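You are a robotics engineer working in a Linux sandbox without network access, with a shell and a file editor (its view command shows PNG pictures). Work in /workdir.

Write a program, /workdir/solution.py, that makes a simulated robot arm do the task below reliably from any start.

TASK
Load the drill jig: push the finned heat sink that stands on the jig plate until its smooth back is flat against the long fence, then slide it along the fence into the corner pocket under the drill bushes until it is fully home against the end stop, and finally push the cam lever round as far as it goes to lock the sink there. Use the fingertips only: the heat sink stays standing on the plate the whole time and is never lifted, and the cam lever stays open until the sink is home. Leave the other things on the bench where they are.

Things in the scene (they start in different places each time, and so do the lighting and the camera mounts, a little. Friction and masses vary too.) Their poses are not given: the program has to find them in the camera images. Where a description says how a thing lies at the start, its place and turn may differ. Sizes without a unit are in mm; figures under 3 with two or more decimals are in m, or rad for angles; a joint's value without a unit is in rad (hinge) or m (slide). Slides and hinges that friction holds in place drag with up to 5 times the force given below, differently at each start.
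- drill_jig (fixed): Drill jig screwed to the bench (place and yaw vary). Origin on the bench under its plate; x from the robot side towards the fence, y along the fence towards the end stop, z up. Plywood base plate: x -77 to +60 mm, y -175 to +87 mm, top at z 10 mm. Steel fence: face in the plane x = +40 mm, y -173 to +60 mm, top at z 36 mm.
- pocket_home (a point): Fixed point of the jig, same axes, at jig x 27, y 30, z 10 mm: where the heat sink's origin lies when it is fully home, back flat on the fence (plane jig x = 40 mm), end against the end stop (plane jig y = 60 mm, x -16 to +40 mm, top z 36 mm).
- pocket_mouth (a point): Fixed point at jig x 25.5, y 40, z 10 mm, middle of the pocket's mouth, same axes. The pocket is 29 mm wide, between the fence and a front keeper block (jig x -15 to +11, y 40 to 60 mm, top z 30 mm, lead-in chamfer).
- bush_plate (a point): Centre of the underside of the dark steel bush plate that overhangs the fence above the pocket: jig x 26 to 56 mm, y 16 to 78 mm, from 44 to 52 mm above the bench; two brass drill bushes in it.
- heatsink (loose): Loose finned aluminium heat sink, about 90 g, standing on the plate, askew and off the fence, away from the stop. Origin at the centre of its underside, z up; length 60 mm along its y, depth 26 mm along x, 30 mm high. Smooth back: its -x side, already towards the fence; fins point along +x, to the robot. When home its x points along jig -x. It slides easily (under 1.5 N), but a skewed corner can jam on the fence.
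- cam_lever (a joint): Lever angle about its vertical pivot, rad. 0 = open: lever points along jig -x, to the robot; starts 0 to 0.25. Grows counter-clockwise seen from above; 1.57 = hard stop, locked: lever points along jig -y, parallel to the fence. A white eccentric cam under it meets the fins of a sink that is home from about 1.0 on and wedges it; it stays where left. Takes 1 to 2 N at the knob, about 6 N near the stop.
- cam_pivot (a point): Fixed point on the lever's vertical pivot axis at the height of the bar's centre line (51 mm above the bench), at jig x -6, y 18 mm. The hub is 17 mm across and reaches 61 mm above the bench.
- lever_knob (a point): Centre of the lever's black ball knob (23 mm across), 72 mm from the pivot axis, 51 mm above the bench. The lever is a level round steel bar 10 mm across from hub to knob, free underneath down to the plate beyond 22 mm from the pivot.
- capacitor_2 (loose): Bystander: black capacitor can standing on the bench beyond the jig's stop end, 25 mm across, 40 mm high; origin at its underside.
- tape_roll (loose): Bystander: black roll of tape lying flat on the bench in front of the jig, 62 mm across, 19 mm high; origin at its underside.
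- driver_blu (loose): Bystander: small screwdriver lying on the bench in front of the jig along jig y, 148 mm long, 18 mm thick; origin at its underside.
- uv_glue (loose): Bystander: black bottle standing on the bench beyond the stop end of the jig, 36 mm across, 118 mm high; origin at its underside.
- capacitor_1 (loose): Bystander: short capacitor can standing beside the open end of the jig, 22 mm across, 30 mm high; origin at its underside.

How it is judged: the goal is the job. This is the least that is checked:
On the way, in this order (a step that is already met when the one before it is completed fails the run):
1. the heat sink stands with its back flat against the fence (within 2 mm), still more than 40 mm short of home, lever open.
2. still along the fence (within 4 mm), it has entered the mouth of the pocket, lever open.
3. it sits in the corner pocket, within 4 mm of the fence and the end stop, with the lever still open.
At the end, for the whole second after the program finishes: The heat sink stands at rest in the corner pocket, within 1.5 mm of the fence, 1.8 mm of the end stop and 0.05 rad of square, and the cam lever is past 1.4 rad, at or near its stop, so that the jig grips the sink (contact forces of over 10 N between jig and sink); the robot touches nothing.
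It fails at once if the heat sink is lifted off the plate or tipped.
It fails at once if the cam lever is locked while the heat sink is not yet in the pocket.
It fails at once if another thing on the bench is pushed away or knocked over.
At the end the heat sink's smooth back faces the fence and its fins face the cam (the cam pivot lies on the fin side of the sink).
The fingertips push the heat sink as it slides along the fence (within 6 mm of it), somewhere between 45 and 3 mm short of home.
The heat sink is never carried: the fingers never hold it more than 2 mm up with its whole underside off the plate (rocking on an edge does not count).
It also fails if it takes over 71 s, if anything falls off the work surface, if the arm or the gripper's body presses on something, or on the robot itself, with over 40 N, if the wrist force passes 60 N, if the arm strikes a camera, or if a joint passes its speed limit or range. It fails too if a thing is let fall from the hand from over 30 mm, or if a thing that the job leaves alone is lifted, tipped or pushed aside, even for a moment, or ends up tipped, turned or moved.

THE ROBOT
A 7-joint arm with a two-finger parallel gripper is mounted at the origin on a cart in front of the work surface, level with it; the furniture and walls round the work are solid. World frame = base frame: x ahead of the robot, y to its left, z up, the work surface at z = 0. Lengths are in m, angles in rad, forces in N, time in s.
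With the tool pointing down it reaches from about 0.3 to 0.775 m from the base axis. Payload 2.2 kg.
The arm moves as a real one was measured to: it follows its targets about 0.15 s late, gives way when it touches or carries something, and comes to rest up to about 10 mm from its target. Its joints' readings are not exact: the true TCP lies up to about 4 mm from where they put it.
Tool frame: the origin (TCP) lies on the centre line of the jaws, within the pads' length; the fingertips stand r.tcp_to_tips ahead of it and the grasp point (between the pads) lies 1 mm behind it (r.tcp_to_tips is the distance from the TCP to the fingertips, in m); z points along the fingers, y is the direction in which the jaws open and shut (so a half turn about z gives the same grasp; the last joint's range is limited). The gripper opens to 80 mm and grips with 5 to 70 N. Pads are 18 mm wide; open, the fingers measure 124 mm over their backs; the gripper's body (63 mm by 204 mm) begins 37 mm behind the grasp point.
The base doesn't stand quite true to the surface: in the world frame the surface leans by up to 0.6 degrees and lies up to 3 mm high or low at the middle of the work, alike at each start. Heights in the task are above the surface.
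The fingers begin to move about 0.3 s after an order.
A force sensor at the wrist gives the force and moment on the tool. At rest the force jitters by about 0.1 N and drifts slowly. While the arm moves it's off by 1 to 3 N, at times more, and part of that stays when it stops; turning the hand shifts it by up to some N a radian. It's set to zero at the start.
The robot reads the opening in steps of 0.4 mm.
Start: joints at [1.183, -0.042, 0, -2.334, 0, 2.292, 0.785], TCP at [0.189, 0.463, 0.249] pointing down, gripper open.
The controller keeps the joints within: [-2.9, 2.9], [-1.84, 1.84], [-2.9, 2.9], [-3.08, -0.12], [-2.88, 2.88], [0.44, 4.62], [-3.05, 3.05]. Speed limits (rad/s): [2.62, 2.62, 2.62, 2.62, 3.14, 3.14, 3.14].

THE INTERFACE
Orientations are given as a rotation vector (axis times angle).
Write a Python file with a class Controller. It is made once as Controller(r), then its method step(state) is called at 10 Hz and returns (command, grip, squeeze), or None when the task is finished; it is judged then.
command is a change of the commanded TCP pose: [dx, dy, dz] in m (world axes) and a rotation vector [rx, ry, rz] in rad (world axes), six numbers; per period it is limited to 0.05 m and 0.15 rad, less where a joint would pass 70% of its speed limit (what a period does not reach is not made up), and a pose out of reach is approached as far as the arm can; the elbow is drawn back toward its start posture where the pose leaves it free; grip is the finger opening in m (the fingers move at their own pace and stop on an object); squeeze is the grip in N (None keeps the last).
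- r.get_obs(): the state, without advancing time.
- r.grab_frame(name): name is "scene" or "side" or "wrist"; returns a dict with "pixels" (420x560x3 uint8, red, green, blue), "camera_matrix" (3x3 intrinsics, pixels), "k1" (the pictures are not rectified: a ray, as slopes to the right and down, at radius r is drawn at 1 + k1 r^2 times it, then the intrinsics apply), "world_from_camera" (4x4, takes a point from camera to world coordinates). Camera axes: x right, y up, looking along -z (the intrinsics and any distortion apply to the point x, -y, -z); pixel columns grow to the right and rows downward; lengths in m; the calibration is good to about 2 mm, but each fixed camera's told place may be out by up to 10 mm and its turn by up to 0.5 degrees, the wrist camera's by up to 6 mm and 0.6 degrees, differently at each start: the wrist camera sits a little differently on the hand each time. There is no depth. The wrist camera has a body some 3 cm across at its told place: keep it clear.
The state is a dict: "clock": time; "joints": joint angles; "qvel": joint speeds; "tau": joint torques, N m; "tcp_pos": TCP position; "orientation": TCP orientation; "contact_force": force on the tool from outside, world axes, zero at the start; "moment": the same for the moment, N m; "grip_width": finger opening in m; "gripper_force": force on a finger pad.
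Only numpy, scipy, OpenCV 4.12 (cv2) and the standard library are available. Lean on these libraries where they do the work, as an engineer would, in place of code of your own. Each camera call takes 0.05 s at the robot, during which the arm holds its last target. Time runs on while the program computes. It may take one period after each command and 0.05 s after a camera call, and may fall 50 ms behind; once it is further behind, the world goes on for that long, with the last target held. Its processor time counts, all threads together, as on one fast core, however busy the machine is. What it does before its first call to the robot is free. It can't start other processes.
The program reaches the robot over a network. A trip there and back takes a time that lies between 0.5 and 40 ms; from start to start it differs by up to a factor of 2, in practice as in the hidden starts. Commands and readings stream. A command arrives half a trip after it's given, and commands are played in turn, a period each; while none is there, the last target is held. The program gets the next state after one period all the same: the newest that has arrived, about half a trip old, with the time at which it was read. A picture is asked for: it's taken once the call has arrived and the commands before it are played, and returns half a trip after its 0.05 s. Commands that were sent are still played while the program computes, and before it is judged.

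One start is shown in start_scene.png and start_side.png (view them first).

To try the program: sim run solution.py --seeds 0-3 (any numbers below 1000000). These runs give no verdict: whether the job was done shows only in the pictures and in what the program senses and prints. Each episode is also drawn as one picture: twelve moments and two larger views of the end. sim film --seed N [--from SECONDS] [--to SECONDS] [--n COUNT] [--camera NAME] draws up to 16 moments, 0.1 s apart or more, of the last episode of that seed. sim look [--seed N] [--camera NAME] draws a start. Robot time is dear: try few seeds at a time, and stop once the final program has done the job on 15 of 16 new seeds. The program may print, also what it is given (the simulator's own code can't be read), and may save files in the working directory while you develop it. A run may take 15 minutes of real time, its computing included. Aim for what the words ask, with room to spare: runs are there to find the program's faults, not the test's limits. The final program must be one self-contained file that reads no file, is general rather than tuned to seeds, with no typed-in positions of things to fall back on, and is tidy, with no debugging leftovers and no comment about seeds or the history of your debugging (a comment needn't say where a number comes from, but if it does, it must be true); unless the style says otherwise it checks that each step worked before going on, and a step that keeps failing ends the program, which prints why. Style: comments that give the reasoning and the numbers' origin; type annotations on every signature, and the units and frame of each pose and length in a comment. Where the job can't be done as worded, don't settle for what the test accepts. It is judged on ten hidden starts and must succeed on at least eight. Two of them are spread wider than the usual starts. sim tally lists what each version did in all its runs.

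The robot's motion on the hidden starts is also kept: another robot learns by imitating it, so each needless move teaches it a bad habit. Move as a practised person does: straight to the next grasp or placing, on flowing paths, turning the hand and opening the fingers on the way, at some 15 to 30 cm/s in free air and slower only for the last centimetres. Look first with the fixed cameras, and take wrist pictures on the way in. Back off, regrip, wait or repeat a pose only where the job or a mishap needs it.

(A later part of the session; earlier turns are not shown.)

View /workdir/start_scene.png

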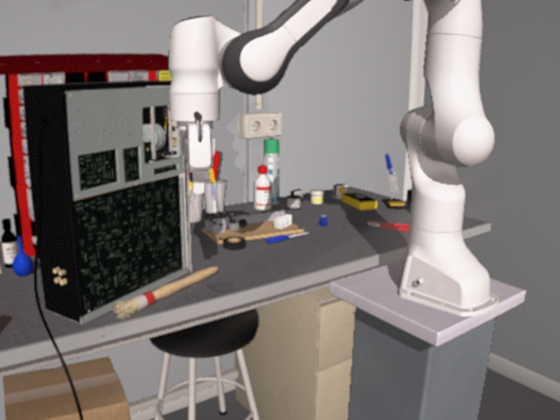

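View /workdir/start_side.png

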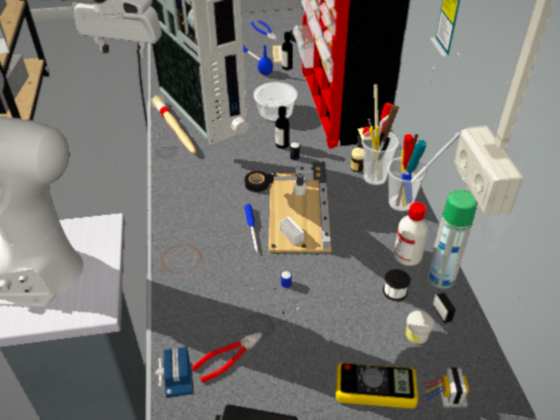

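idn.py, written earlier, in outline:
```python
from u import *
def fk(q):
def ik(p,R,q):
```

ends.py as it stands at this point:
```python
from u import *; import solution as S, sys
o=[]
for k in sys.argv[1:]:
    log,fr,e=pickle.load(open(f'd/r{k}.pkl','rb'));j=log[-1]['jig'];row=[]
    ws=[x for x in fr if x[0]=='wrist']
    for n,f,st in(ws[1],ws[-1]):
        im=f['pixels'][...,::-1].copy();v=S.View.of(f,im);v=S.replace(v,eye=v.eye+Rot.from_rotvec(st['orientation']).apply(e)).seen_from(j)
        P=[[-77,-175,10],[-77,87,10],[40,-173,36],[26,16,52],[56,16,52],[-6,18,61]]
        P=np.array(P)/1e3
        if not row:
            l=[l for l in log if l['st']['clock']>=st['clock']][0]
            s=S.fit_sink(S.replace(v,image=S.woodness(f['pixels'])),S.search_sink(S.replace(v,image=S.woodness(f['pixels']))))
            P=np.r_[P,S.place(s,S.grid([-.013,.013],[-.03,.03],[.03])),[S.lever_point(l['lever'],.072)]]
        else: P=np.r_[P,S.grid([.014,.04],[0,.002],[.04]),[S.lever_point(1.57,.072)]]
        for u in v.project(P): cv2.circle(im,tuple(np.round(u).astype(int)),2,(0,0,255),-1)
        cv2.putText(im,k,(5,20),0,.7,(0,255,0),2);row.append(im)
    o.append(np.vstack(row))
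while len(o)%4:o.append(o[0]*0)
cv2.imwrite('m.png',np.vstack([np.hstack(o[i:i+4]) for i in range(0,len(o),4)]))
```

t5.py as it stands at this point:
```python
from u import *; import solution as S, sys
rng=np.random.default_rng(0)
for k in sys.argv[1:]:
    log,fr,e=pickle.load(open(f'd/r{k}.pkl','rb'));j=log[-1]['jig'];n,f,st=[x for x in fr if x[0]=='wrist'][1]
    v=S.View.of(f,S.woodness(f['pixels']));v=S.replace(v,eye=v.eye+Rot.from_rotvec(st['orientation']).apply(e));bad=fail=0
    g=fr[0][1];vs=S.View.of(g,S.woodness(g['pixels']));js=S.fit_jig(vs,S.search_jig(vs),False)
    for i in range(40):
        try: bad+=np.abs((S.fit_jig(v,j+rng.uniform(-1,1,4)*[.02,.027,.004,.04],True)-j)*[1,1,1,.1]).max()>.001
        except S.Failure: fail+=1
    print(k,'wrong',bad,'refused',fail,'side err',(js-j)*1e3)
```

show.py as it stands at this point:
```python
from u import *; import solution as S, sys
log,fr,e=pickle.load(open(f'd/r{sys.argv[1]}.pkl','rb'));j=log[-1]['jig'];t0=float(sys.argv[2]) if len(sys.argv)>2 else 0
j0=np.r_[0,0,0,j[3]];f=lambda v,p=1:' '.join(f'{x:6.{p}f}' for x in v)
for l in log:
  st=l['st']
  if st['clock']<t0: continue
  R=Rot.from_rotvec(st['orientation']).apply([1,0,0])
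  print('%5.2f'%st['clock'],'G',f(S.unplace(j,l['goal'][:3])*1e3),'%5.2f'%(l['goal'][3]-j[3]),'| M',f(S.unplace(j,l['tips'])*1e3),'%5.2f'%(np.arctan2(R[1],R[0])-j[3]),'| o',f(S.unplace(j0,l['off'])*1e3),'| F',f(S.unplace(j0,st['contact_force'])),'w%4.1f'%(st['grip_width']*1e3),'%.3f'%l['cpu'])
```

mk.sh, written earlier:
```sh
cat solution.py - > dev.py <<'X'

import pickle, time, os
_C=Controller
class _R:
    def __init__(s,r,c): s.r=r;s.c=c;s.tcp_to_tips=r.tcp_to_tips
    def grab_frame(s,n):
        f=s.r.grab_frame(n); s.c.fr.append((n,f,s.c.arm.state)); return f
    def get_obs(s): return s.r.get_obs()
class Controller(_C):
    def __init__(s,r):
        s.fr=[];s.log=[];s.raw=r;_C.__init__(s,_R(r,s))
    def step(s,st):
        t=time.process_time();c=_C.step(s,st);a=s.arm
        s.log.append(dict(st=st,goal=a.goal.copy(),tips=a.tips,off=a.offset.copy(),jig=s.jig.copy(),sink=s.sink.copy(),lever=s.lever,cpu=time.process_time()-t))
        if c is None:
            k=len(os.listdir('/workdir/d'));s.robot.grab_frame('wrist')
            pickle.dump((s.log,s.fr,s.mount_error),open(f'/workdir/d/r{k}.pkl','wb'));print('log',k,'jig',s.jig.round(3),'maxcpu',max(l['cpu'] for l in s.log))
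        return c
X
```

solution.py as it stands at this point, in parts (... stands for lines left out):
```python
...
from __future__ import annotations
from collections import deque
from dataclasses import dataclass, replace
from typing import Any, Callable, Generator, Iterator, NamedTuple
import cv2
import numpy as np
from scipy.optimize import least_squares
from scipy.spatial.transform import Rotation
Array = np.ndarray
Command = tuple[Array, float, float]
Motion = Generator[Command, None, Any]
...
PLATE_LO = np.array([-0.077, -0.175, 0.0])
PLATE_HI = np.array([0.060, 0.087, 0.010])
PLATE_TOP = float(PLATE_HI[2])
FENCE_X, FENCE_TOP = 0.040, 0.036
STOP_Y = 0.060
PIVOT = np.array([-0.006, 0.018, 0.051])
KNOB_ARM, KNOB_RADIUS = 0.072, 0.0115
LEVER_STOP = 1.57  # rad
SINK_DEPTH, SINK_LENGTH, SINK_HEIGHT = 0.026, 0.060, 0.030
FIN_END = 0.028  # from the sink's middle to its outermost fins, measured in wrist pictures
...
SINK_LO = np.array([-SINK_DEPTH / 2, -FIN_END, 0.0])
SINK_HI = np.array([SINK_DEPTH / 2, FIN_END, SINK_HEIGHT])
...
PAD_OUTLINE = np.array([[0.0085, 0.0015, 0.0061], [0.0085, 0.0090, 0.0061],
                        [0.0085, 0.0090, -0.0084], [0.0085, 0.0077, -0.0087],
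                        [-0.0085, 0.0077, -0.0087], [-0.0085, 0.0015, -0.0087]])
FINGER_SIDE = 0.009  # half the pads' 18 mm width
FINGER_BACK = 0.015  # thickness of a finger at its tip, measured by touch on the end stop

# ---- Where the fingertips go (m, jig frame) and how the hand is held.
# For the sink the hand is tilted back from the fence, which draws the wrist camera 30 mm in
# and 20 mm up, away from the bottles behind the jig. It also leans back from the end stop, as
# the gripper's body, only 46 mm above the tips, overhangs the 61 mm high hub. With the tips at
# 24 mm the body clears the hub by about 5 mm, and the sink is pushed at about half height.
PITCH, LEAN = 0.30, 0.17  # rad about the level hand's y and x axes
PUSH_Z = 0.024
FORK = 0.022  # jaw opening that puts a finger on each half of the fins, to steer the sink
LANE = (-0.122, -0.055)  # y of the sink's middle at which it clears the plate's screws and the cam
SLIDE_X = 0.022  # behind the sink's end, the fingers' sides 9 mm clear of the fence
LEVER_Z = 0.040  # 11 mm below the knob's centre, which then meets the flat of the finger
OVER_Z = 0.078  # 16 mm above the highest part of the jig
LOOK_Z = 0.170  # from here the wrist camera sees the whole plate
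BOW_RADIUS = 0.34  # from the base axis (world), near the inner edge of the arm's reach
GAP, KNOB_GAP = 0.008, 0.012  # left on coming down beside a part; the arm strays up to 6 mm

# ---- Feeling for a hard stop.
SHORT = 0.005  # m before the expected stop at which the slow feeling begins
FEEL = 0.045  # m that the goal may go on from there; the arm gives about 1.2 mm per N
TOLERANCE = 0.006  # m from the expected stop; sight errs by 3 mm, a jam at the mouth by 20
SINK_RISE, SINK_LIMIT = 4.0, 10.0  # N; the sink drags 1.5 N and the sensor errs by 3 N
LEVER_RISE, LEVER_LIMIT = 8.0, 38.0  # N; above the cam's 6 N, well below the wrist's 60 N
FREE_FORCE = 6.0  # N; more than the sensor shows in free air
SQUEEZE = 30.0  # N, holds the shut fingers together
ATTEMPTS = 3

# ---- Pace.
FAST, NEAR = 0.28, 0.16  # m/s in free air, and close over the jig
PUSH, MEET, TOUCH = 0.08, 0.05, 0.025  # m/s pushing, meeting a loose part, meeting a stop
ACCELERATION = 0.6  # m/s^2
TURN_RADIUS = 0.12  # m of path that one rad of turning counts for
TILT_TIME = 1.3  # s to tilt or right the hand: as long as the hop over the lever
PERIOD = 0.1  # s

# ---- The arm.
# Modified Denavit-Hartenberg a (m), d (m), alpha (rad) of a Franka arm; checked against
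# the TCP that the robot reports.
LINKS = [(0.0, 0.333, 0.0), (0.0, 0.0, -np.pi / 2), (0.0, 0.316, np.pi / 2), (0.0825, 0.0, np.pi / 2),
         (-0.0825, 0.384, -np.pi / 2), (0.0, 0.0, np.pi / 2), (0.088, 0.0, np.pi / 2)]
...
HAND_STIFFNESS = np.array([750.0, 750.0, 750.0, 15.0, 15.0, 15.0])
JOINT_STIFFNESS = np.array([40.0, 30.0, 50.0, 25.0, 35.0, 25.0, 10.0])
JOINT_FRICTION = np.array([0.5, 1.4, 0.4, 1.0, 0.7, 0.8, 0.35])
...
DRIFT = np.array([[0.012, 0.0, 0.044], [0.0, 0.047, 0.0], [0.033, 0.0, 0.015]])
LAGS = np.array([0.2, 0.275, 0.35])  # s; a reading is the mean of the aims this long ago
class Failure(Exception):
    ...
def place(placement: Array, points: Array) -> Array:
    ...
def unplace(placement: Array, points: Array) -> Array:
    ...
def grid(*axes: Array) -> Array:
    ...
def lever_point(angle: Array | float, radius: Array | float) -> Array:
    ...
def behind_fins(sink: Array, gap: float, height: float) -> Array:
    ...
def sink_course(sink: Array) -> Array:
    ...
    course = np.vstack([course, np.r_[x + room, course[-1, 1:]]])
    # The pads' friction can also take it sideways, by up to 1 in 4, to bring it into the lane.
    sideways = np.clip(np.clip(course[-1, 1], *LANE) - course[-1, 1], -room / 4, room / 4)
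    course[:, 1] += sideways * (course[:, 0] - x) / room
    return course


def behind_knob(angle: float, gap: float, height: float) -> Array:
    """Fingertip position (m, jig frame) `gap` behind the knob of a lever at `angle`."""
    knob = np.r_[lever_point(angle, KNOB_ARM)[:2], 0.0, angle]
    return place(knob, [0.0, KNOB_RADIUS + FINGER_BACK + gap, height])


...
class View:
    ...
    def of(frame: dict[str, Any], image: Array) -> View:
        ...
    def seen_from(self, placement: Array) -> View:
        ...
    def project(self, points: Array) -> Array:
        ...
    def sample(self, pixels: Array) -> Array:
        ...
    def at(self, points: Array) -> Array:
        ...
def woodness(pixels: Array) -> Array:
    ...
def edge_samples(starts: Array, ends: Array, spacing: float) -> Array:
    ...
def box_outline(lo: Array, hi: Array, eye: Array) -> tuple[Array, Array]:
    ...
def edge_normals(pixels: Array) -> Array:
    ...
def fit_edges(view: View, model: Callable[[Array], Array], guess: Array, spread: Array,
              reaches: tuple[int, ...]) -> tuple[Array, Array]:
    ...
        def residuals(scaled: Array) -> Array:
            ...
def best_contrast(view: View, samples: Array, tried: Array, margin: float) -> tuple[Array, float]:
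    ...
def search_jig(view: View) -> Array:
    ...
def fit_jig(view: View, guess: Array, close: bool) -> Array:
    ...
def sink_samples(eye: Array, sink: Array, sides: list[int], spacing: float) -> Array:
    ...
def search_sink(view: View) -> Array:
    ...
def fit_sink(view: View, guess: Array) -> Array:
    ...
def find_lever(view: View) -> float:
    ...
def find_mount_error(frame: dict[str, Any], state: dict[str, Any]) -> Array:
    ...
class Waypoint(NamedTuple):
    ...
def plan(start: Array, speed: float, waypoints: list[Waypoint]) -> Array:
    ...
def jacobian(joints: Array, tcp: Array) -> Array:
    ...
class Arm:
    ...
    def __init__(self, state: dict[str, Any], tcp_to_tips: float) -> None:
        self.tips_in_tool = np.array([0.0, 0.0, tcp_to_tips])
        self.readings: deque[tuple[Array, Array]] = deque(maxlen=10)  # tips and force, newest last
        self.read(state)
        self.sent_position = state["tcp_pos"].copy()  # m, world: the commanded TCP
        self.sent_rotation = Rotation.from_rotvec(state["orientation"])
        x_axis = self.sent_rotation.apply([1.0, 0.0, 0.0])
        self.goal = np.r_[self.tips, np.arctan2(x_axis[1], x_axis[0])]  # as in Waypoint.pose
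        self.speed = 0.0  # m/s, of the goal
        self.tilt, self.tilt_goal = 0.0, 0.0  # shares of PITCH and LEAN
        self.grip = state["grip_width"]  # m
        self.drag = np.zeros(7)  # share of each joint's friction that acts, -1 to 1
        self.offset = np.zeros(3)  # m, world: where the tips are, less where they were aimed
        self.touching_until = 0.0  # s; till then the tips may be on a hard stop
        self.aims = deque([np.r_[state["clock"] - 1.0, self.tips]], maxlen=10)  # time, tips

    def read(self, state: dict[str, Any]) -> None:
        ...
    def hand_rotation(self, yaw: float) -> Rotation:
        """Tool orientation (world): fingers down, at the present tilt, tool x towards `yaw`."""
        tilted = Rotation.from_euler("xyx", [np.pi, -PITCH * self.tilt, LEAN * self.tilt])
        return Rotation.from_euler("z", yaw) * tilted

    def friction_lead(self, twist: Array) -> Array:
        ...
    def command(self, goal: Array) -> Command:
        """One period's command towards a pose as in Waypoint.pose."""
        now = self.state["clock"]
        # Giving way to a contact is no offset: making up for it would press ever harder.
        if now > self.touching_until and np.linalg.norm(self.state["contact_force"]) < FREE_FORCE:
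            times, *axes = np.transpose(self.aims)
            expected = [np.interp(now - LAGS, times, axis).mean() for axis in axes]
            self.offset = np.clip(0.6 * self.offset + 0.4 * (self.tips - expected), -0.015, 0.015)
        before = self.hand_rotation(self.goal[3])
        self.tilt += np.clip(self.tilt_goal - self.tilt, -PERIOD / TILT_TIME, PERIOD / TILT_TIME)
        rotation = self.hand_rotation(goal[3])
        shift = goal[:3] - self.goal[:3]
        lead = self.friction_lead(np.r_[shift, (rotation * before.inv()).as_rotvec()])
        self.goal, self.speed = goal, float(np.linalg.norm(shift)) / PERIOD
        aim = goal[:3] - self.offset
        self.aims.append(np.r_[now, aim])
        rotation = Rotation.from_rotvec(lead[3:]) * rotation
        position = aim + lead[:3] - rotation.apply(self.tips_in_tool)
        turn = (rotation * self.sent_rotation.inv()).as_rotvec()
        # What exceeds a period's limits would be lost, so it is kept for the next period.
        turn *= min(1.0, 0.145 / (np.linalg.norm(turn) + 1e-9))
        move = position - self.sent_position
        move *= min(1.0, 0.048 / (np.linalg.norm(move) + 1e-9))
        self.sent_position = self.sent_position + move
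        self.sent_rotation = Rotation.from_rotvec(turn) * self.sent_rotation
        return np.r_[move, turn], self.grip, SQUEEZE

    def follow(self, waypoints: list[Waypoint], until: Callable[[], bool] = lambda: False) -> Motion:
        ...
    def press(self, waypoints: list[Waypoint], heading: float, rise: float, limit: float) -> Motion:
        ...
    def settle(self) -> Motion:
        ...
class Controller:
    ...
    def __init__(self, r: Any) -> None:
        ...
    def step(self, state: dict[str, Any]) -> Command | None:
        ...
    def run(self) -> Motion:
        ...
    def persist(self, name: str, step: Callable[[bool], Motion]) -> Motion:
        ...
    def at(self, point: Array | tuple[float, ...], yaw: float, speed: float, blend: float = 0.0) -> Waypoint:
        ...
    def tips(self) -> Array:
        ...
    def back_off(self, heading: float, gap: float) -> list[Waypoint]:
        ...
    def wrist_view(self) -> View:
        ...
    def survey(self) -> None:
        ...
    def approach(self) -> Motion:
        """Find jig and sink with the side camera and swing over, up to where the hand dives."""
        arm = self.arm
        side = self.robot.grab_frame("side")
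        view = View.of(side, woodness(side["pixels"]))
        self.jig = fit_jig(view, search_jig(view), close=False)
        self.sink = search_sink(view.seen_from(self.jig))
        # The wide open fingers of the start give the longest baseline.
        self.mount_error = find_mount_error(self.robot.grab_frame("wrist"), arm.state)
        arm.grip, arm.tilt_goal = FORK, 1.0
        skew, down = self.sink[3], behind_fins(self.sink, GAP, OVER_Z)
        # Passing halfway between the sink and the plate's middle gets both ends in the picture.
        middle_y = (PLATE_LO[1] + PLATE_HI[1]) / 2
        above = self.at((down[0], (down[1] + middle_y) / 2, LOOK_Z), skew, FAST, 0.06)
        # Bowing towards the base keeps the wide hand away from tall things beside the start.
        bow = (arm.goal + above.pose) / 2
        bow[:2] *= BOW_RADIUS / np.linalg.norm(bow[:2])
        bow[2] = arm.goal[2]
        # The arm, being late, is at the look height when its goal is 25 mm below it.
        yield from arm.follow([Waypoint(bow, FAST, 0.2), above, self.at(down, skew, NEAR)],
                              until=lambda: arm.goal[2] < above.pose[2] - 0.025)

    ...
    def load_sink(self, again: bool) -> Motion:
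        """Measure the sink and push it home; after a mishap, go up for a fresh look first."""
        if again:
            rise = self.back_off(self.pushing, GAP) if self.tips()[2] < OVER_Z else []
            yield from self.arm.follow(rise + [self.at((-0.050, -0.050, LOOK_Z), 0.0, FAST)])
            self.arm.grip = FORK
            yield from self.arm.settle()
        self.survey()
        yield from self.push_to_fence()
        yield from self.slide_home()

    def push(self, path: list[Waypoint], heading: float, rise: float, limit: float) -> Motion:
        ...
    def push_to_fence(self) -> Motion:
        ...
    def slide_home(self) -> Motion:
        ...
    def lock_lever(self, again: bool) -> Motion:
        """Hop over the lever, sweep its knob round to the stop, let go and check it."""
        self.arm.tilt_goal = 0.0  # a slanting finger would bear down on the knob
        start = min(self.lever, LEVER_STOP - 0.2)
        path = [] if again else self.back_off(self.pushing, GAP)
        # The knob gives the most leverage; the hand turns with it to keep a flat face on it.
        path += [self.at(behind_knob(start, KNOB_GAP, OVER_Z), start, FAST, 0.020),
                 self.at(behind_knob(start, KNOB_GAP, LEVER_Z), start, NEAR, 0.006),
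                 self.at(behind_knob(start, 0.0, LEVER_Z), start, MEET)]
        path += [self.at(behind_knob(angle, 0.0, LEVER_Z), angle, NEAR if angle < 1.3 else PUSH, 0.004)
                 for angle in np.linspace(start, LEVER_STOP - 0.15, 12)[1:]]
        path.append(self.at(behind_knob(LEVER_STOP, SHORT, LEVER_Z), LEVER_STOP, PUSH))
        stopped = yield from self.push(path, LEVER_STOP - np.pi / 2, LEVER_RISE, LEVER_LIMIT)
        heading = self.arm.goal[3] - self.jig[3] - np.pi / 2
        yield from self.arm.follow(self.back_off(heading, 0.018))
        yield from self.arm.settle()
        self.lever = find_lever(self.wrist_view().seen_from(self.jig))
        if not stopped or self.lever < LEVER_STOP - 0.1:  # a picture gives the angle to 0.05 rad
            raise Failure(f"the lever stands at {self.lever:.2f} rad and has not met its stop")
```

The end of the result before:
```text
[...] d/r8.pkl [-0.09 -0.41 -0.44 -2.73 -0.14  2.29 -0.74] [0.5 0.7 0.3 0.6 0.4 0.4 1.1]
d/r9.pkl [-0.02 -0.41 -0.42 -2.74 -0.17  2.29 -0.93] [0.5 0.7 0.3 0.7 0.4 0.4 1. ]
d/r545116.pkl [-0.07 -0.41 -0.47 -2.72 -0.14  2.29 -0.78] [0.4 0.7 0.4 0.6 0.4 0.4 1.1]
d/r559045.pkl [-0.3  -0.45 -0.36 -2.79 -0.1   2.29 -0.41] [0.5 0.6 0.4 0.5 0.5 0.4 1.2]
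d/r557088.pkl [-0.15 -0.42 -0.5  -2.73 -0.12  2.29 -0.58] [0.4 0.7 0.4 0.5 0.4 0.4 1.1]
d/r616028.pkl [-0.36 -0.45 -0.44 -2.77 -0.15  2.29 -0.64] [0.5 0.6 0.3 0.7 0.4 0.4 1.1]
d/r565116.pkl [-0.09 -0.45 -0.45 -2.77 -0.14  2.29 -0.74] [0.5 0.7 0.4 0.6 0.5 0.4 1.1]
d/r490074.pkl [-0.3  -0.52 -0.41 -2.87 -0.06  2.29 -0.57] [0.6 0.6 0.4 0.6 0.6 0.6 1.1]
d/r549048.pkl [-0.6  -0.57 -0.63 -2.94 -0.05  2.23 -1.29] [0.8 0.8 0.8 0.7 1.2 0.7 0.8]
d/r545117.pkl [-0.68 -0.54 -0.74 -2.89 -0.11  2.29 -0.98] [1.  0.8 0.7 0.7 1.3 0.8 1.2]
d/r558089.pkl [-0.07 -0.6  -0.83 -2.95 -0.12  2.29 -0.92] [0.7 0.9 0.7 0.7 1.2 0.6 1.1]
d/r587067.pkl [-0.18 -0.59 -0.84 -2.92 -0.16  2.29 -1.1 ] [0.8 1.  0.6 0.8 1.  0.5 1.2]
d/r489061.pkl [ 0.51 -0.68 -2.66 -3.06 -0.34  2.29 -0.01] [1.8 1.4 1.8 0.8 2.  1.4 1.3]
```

```bash
cd /workdir; cat > iks.py <<'E'
from idn import *; import glob,os
q0=np.array([1.183,-.042,0,-2.334,0,2.292,.785]);LO=np.array([-2.9,-1.84,-2.9,-3.06,-2.88,.44,-3.05]);HI=np.array([2.9,1.84,2.9,-.12,2.88,4.62,3.05])
def step(q,p,R,k,w,lam=1e-4):
    q=q.copy()
    for it in range(3):
        a,B,J=fk(q);Jp=J.T@np.linalg.inv(J@J.T+lam*np.eye(6));dq=Jp@np.r_[p-a,Rot.from_matrix(R@B.T).as_rotvec()]
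        n=np.linalg.svd(J)[2][-1];dq+=n*(n@(w*(q0-q)))*k/3
        q=np.clip(q+dq,LO,HI)
    return q
if __name__=='__main__':
  D=[]
  for n in('r6','r8','r490074','r549048','r545117','r587067','r489061'):
    log=pickle.load(open(f'd/{n}.pkl','rb'))[0][:(28 if n=='r489061' else 60)]
    D.append((np.array([l['st']['joints'] for l in log]),[l['sent'] for l in log]))
  for name,w in(('all',np.ones(7)),('q3',np.eye(7)[2]),('no17',np.array([0,1,1,1,1,1,0])),('no1',np.array([0,1,1,1,1,1,1])),('234',np.array([0,1,1,1,0,0,0]))):
    for k in(0,.02,.05,.1,.2):
      e=[]
      for Q,S_ in D:
        q=Q[0];T=[]
        for p,r in S_: q=step(q,p,Rot.from_rotvec(r).as_matrix(),k,w);T.append(q)
        e.append(np.sqrt(((np.array(T)[:-3,2]-Q[3:,2])**2).mean()))
      print(name,k,np.round(e,2))
E
python3 iks.py
```

```text
all 0 [0.25 0.24 0.19 0.33 0.4  0.42 0.17]
all 0.02 [0.21 0.18 0.19 0.28 0.28 0.27 0.17]
all 0.05 [0.18 0.14 0.2  0.23 0.17 0.14 0.17]
all 0.1 [0.15 0.11 0.2  0.19 0.08 0.07 0.18]
all 0.2 [0.13 0.09 0.2  0.15 0.07 0.11 0.18]
q3 0 [0.25 0.24 0.19 0.33 0.4  0.42 0.17]
q3 0.02 [0.18 0.17 0.12 0.24 0.28 0.31 0.17]
q3 0.05 [0.1  0.1  0.05 0.16 0.16 0.17 0.18]
q3 0.1 [0.05 0.05 0.07 0.1  0.07 0.09 0.19]
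q3 0.2 [0.12 0.11 0.14 0.15 0.17 0.2  0.22]
no17 0 [0.25 0.24 0.19 0.33 0.4  0.42 0.17]
no17 0.02 [0.14 0.13 0.1  0.19 0.22 0.22 0.17]
no17 0.05 [0.03 0.02 0.02 0.04 0.05 0.03 0.18]
no17 0.1 [0.08 0.08 0.08 0.19 0.15 0.15 0.19]
no17 0.2 [0.18 0.16 0.16 0.26 0.34 0.31 0.21]
no1 0 [0.25 0.24 0.19 0.33 0.4  0.42 0.17]
no1 0.02 [0.12 0.11 0.09 0.16 0.22 0.2  0.18]
no1 0.05 [0.01 0.02 0.04 0.09 0.04 0.07 0.19]
no1 0.1 [0.1  0.12 0.12 0.25 0.26 0.26 0.21]
no1 0.2 [0.19 0.21 0.2  0.28 0.41 0.43 0.23]
234 0 [0.25 0.24 0.19 0.33 0.4  0.42 0.17]
234 0.02 [0.17 0.16 0.11 0.23 0.26 0.27 0.17]
234 0.05 [0.08 0.08 0.05 0.14 0.13 0.12 0.18]
234 0.1 [0.05 0.04 0.08 0.1  0.08 0.1  0.2 ]
234 0.2 [0.13 0.12 0.15 0.16 0.19 0.24 0.23]
```

```bash
cd /workdir; cat > mc2.py <<'E'
from iks import *; import solution as S
from multiprocessing import Pool
w=np.array([0,1,1,1,1,1,0])
def run(a):
    (j,s),bow_r,adapt,t0=a
    at=lambda p,y,v,b=0:S.Waypoint(np.r_[S.place(j,p),j[3]+y],v,b)
    g=np.array([.189,.462,.24,1.183]);sk=s[3];down=S.behind_fins(s,.008,.078)
    above=at((max(down[0],-.06),(down[1]-.044)/2,.17),sk,.28,.06);bow=(g+above.pose)/2;bow[:2]*=bow_r/np.linalg.norm(bow[:2]);bow[2]=g[2]
    W=[S.Waypoint(bow,.28,.2),above,at(down,sk,.16,.02),at(S.behind_fins(s,.008,.024),sk,.1,.006)]+[at(S.behind_fins(c,0,.024),c[3],.08,.003) for c in S.sink_course(s)]
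    W+=[at((0,-.17,.024),0,.16),at((.022,-.013,.024),0,.08),at((.02,-.02,.078),0,.16,.02),at(S.behind_knob(.1,.012,.078),.1,.28,.02),at(S.behind_knob(.1,.012,.04),.1,.16)]
    W+=[at(S.behind_knob(x,0,.04),x,.16,.004) for x in np.linspace(.1,1.57,6)]
    xc=S.place(j,np.array([[.105,-.2,0],[.105,-.03,0]]))[:,0].max();ph=np.clip((xc-.68)/.1,0,.3) if adapt==1 else adapt
    q=q0.copy();Q=[q];pc=1
    G=S.plan(g,0,W)
    for i,x in enumerate(G):
        u=np.clip((i*.1-t0)/1.3,0,1)*np.clip((len(G)-20-i)/13,0,1);R=Rot.from_euler('z',x[3])*Rot.from_euler('xyx',[np.pi,-ph*u,.17*u]);p=x[:3]-R.apply([0,0,.008])
        q=step(q,p,R.as_matrix(),.05,w);Q.append(q)
        if i<20: pc=min(pc,np.linalg.norm(p[:2]+R.apply([[.03,.102,-.06],[-.03,.102,-.06],[.1,.04,-.08]])[:,:2]-[.37,.39],axis=1).min())
    Q=np.array(Q);return np.abs(np.diff(Q,axis=0)/.1/[2.62,2.62,2.62,2.62,3.14,3.14,3.14]).max(),Q[:,3].min(),np.abs(Q[:,2]).max(),pc
rng=np.random.default_rng(1)
C=[(np.array([.55,.06,0,0])+rng.choice([-1,-1,0,1],4)*[.08,.13,0,.5],np.array([-.028,-.095,.01,0])+rng.choice([-1,0,1],4)*[.022,.04,0,.75]) for _ in range(60)]
with Pool(4) as P:
  for v in((.36,0,0),(.34,.3,0),(.36,1,0),(.36,1,1.5),(.38,1,1.5),(.36,1,2.5),(.38,1,2.5)):
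    r=np.array(P.map(run,[(c,*v) for c in C]));print(v,'speed max %.2f n>.6 %d'%(r[:,0].max(),(r[:,0]>.6).sum()),'q4 min %.2f q3 max %.2f pc %.3f'%(r[:,1].min(),r[:,2].max(),r[:,3].min()), C[r[:,0].argmax()])
E
OMP_NUM_THREADS=1 OPENBLAS_NUM_THREADS=1 python3 mc2.py
```

```text
(0.36, 0, 0) speed max 0.71 n>.6 1 q4 min -2.93 q3 max 0.69 pc 0.026 (array([ 0.47, -0.07,  0.  , -0.5 ]), array([-0.05 , -0.135,  0.01 , -0.75 ]))
(0.34, 0.3, 0) speed max 2.32 n>.6 28 q4 min -3.06 q3 max 2.90 pc 0.045 (array([ 0.47, -0.07,  0.  , -0.5 ]), array([-0.05 , -0.055,  0.01 ,  0.   ]))
(0.36, 1, 0) speed max 0.71 n>.6 1 q4 min -2.97 q3 max 0.94 pc 0.027 (array([ 0.47, -0.07,  0.  , -0.5 ]), array([-0.05 , -0.135,  0.01 , -0.75 ]))
(0.36, 1, 1.5) speed max 0.77 n>.6 3 q4 min -2.88 q3 max 0.80 pc 0.030 (array([ 0.47, -0.07,  0.  , -0.5 ]), array([-0.05 , -0.135,  0.01 , -0.75 ]))
(0.38, 1, 1.5) speed max 0.79 n>.6 3 q4 min -2.86 q3 max 0.77 pc 0.020 (array([ 0.47, -0.07,  0.  , -0.5 ]), array([-0.05 , -0.135,  0.01 , -0.75 ]))
(0.36, 1, 2.5) speed max 0.59 n>.6 0 q4 min -2.85 q3 max 0.72 pc 0.030 (array([ 0.47, -0.07,  0.  , -0.5 ]), array([-0.05 , -0.135,  0.01 , -0.75 ]))
(0.38, 1, 2.5) speed max 0.60 n>.6 1 q4 min -2.84 q3 max 0.71 pc 0.020 (array([ 0.47, -0.07,  0.  , -0.5 ]), array([-0.05 , -0.135,  0.01 , -0.75 ]))
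```

```bash
cd /workdir; python3 - <<'E'
s=open('solution.py').read()
def rep(a,b):
    global s
    assert a in s,a
    s=s.replace(a,b)
a=s.index("# For the sink the hand is tilted");b=s.index("FORK = ")
s=s[:a]+'''# The gripper's body, only 46 mm above the tips, overhangs the 61 mm high hub. With the tips
# at 24 mm and the hand leaning back from the end stop it clears the hub by 5 mm or more, and
# the sink is pushed at about half its height.
PUSH_Z = 0.024
LEAN = 0.17  # rad about the level hand's x axis
# The wrist camera overhangs the fence, and the back of the bench is lined with bottles.
# Pitching the hand back draws it in, but folds the arm too tightly when the jig is near.
CAMERA_OUT, CAMERA_UP = 0.083, 0.091  # the camera's told place from the fingertips, hand upright
CAMERA_BOUND = 0.68  # world x to keep the camera within, 50 mm before that row begins
MAX_PITCH = 0.30  # rad about the level hand's y axis; more would lower the body onto the hub
'''+s[b:]
rep("BOW_RADIUS = 0.34  # from the base axis (world), near the inner edge of the arm's reach","BOW_RADIUS = 0.36  # from the base axis (world); further in, the elbow nears its limit")
rep("TILT_TIME = 1.3  # s to tilt or right the hand: as long as the hop over the lever","TILT_TIME = 1.0  # s to tilt or right the hand, on the way down or over the lever")
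rep("        self.tilt, self.tilt_goal = 0.0, 0.0  # shares of PITCH and LEAN\n","        self.tilt, self.tilt_goal = np.zeros(2), np.zeros(2)  # rad: pitch and lean\n")
rep("[np.pi, -PITCH * self.tilt, LEAN * self.tilt]","[np.pi, -self.tilt[0], self.tilt[1]]")
rep("        self.tilt += np.clip(self.tilt_goal - self.tilt, -PERIOD / TILT_TIME, PERIOD / TILT_TIME)\n","        most = np.array([MAX_PITCH, LEAN]) * PERIOD / TILT_TIME\n        self.tilt += np.clip(self.tilt_goal - self.tilt, -most, most)\n")
rep("arm.grip, arm.tilt_goal = FORK, 1.0","arm.grip = FORK")
rep("self.arm.tilt_goal = 0.0 ","self.arm.tilt_goal = np.zeros(2) ")
rep('''            self.offset = np.clip(0.6 * self.offset + 0.4 * (self.tips - expected), -0.015, 0.015)
''','''            # The bound is wide enough to make up for a command that the arm cut short.
            self.offset = np.clip(0.6 * self.offset + 0.4 * (self.tips - expected), -0.05, 0.05)
''')
rep('''gets both ends in the picture.
        middle_y = (PLATE_LO[1] + PLATE_HI[1]) / 2
        above = self.at((down[0], (down[1] + middle_y) / 2, LOOK_Z), skew, FAST, 0.06)
''','''gets both ends in the picture.
        # The camera sees little ahead, so a hand turned towards the stop end passes nearer it.
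        middle_y = (PLATE_LO[1] + PLATE_HI[1]) / 2
        look_y = (down[1] + middle_y) / 2 + 0.05 * max(skew, 0.0)
        above = self.at((max(down[0], -0.060), look_y, LOOK_Z), skew, FAST, 0.06)
''')
rep('''        self.survey()
        yield from self.push_to_fence()''','''        self.survey()
        self.arm.tilt_goal = np.array([pitch_for(self.jig), LEAN])
        yield from self.push_to_fence()''')
rep('''def behind_knob(''','''def pitch_for(jig: Array) -> float:
    """Pitch (rad) that holds the camera within CAMERA_BOUND all along the slide."""
    track = grid([SLIDE_X + CAMERA_OUT], [-0.200, -0.030], [0.0])  # its two ends, jig frame
    return float(np.clip((place(jig, track)[:, 0].max() - CAMERA_BOUND) / CAMERA_UP, 0.0, MAX_PITCH))


def behind_knob(''')
open('solution.py','w').write(s)
E
sh mk.sh; for s in 1007 50 52 59; do sim run dev.py --seeds $s | grep -v drawn; done; L=$(ls -tr d | tail -4 | sed 's/r//;s/.pkl//'); python3 ends.py $L; python3 t5.py $L;  python3 show.py 587067 2.4 2>&1| head -36| cut -c1-120
```

View /workdir/m.png

```text
seed 1007: ran (14.98 s)
  peaks (forces smoothed over 0.04 s; joint_speed as a share of its limit): {'wrist_N': 17.85, 'joint_speed': 0.4}
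  printed:
    stop True [ 0.  -0.2  0.4] [-5.1  3.   2.2]
    stop True [-0.1  1.2 -0.1] [-3.7 -5.   3. ]
    stop True [-0.3 -0.8  1.1] [-14.3   6.4   7.9]
    Done: the heat sink is home and the cam lever is locked.
    log 488060 jig [ 0.488  0.06  -0.002 -0.245] maxcpu 0.11784119000000004
1 run
seed 50: ran (16.17 s)
  peaks (forces smoothed over 0.04 s; joint_speed as a share of its limit): {'wrist_N': 19.29, 'joint_speed': 0.37}
  printed:
    stop True [ 1.9 -0.3 -0.3] [-6.4 -2.4  2.3]
    stop True [-2.   2.6 -0. ] [ 1.  -4.9  0.5]
    stop True [-0.3  0.1  3.2] [-16.5  -3.2   6.9]
    Done: the heat sink is home and the cam lever is locked.
    log 587066 jig [ 0.588  0.067 -0.001  0.37 ] maxcpu 0.10264270300000006
1 run
seed 52: ran (15.99 s)
  peaks (forces smoothed over 0.04 s; joint_speed as a share of its limit): {'wrist_N': 18.96, 'joint_speed': 0.38}
  printed:
    stop True [ 0.7 -0.6  0.4] [-8.   2.6  6.1]
    stop True [ 1.1 -0.  -0.1] [-4.7 -4.   4.6]
    stop True [ 0.3 -3.2  0.4] [-16.1   6.7   5.8]
    Done: the heat sink is home and the cam lever is locked.
    log 503021 jig [ 0.503  0.021 -0.002 -0.394] maxcpu 0.10246333999999996
1 run
seed 59: ran (15.98 s)
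  peaks (forces smoothed over 0.04 s; joint_speed as a share of its limit): {'wrist_N': 19.35, 'joint_speed': 0.38}
  printed:
    stop True [ 0.  -0.  -0.2] [-6.7 -1.1  2.2]
    stop True [-0.2  1.4  0.4] [-2.5 -7.7  3.8]
    stop True [-0.1 -1.4  1.8] [-17.1   3.    7.2]
    Done: the heat sink is home and the cam lever is locked.
    log 557088 jig [ 0.558  0.089 -0.002 -0.095] maxcpu 0.10504569699999994
1 run
488060 wrong 0 refused 0 side err [-10.6873  -4.5584   2.3587  15.2399]
587066 wrong 0 refused 0 side err [-8.8459 -2.4497  0.6548 12.0194]
503021 wrong 0 refused 0 side err [12.2559  1.0437  1.9398 -9.3404]
557088 wrong 0 refused 0 side err [ 4.6816  4.2702  1.9656 -5.7208]
 2.41 G  -85.9  -53.0  178.7  0.34 | M -122.3    9.3  192.9  0.32 | o   -2.7    3.0   -1.7 | F   -1.3    1.8   -0.8 w21.
 2.51 G  -75.5  -73.3  168.8  0.32 | M -107.2  -13.1  190.7  0.31 | o   -2.0    3.2   -0.8 | F    2.1    0.8   -0.6 w21.
 2.61 G  -69.0  -89.5  154.9  0.31 | M  -93.0  -36.8  187.3  0.29 | o   -1.1    2.8    0.6 | F    1.1    0.1    1.6 w21.
 2.71 G  -65.9 -101.2  139.6  0.31 | M  -80.8  -60.0  180.8  0.28 | o   -0.5    2.0    2.0 | F    1.4    0.6    1.1 w21.
 2.81 G  -64.4 -108.1  125.2  0.30 | M  -71.6  -80.2  168.6  0.27 | o    0.2    1.0    2.6 | F   -0.7   -1.0    1.9 w21.
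 2.96 G  -62.9 -114.9  110.8  0.30 | M  -65.1 -100.8  141.3  0.26 | o    0.6    0.2    1.3 | F    0.3   -0.4   -0.1 w21.
 3.06 G  -61.4 -121.8   96.5  0.29 | M  -63.5 -106.9  125.7  0.26 | o    0.9    0.2    0.1 | F    0.2    1.6    0.9 w21.
 3.16 G  -60.2 -127.2   82.4  0.29 | M  -62.5 -110.6  112.9  0.25 | o    1.2    0.8   -1.2 | F   -0.8    0.4   -0.4 w21.
 3.26 G  -59.7 -129.8   69.8  0.29 | M  -61.7 -116.1  101.3  0.25 | o    1.3    0.9   -2.4 | F    0.3   -0.1    0.0 w21.
 3.36 G  -59.5 -130.6   58.9  0.29 | M  -61.3 -122.5   89.5  0.24 | o    1.1    0.9   -2.9 | F    0.6   -1.3   -0.2 w21.
 3.46 G  -59.5 -130.6   48.8  0.29 | M  -61.4 -127.9   77.4  0.24 | o    0.6    0.6   -3.2 | F   -0.1   -0.6    1.3 w21.
 3.56 G  -59.5 -130.6   38.8  0.29 | M  -61.5 -130.8   65.8  0.24 | o    0.1    0.3   -3.5 | F    0.8   -0.6    0.7 w21.
 3.66 G  -59.5 -130.6   29.4  0.29 | M  -61.2 -131.0   55.3  0.24 | o   -0.2    0.3   -3.8 | F    0.9    0.1    0.3 w21.
 3.76 G  -57.4 -130.0   24.3  0.29 | M  -60.4 -130.1   45.9  0.24 | o   -0.3    0.6   -3.7 | F    0.5   -0.0   -0.6 w21.
 3.86 G  -52.4 -128.5   24.0  0.29 | M  -59.8 -129.3   37.0  0.24 | o   -0.3    1.0   -3.5 | F    0.5    0.2   -0.0 w21.
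 3.96 G  -50.1 -126.9   24.0  0.24 | M  -59.5 -128.9   29.0  0.24 | o   -0.6    1.4   -3.6 | F   -0.3    0.6    0.0 w21.
 4.06 G  -47.9 -125.0   24.0  0.18 | M  -57.4 -128.0   24.4  0.23 | o   -1.2    1.7   -3.9 | F    0.1    0.2   -0.3 w21.
 4.16 G  -45.5 -123.2   24.0  0.11 | M  -53.6 -127.3   23.7  0.22 | o   -1.4    1.8   -3.9 | F    1.4    0.7    1.4 w21.
 4.26 G  -43.0 -121.7   24.0  0.05 | M  -49.2 -125.9   23.3  0.18 | o   -1.0    1.8   -4.1 | F    1.0    0.4    0.9 w21.
 4.36 G  -40.3 -120.6   24.0  0.01 | M  -45.9 -123.7   23.2  0.12 | o   -0.5    2.1   -4.3 | F    1.2    1.1    0.6 w21.
 4.46 G  -34.1 -120.4   24.0  0.00 | M  -43.8 -121.7   23.7  0.06 | o   -0.4    2.5   -4.3 | F   -0.2    0.8    0.9 w21.
 4.56 G  -26.1 -120.4   24.0  0.00 | M  -42.0 -120.1   24.0  0.01 | o   -0.5    2.8   -4.2 | F   -0.2    0.7    0.4 w21.
 4.66 G  -18.1 -120.4   24.0  0.00 | M  -38.6 -118.4   24.8 -0.02 | o   -0.7    3.5   -3.9 | F   -0.2    1.1   -0.6 w21.
 4.76 G  -10.1 -120.4   24.0  0.00 | M  -32.2 -120.2   27.1 -0.03 | o   -0.8    3.2   -2.8 | F    0.1    0.7    0.0 w21.
 4.86 G   -2.2 -120.4   24.0 -0.00 | M  -24.3 -122.4   28.5 -0.04 | o   -0.7    2.4   -1.5 | F    0.2    0.9   -1.0 w21.
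 4.96 G    2.6 -120.4   24.0 -0.00 | M  -16.3 -122.9   27.9 -0.04 | o   -0.8    1.7   -0.8 | F    0.3    0.4    0.2 w21.
 5.06 G    5.2 -120.4   24.0  0.00 | M   -8.5 -121.8   25.9 -0.04 | o   -0.8    1.7   -0.8 | F    0.0   -0.8    0.3 w21.
 5.16 G    7.7 -120.4   24.0  0.00 | M   -1.4 -120.5   24.0 -0.04 | o   -0.8    1.7   -0.8 | F    0.5   -0.2    0.5 w21.
 5.26 G   10.2 -120.4   24.0  0.00 | M    3.6 -120.0   23.6 -0.04 | o   -0.8    1.7   -0.8 | F    0.7    0.7   -0.0 w21.
 5.36 G   12.7 -120.4   24.0  0.00 | M    6.1 -120.3   23.7 -0.04 | o   -0.8    1.7   -0.8 | F   -2.8    1.9    1.1 w21.
 5.46 G   15.2 -120.4   24.0  0.00 | M    6.2 -120.3   23.5 -0.04 | o   -0.8    1.7   -0.8 | F   -4.4    2.1    3.1 w21.
 5.56 G    3.3 -120.3   23.7  0.00 | M    6.4 -120.3   23.5 -0.04 | o   -0.8    1.7   -0.8 | F   -6.8    2.4    3.8 w21.
 5.66 G   -2.9 -122.8   24.0  0.00 | M    6.4 -120.3   23.4 -0.04 | o   -0.8    1.7   -0.8 | F   -8.0    2.4    5.5 w21.
 5.76 G   -3.6 -130.6   24.0  0.00 | M    5.1 -120.4   23.3 -0.05 | o   -0.8    1.7   -0.8 | F    1.5    1.1   -0.0 w21.
 5.86 G   -3.6 -143.7   24.0  0.00 | M    1.2 -121.4   22.5 -0.05 | o   -0.8    1.7   -0.8 | F   -0.6   -0.2    0.2 w21.
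 5.96 G   -3.6 -158.6   24.0  0.00 | M   -1.8 -125.4   21.9 -0.06 | o   -0.8    1.7   -0.8 | F    1.3    1.4   -0.9 w15.
```

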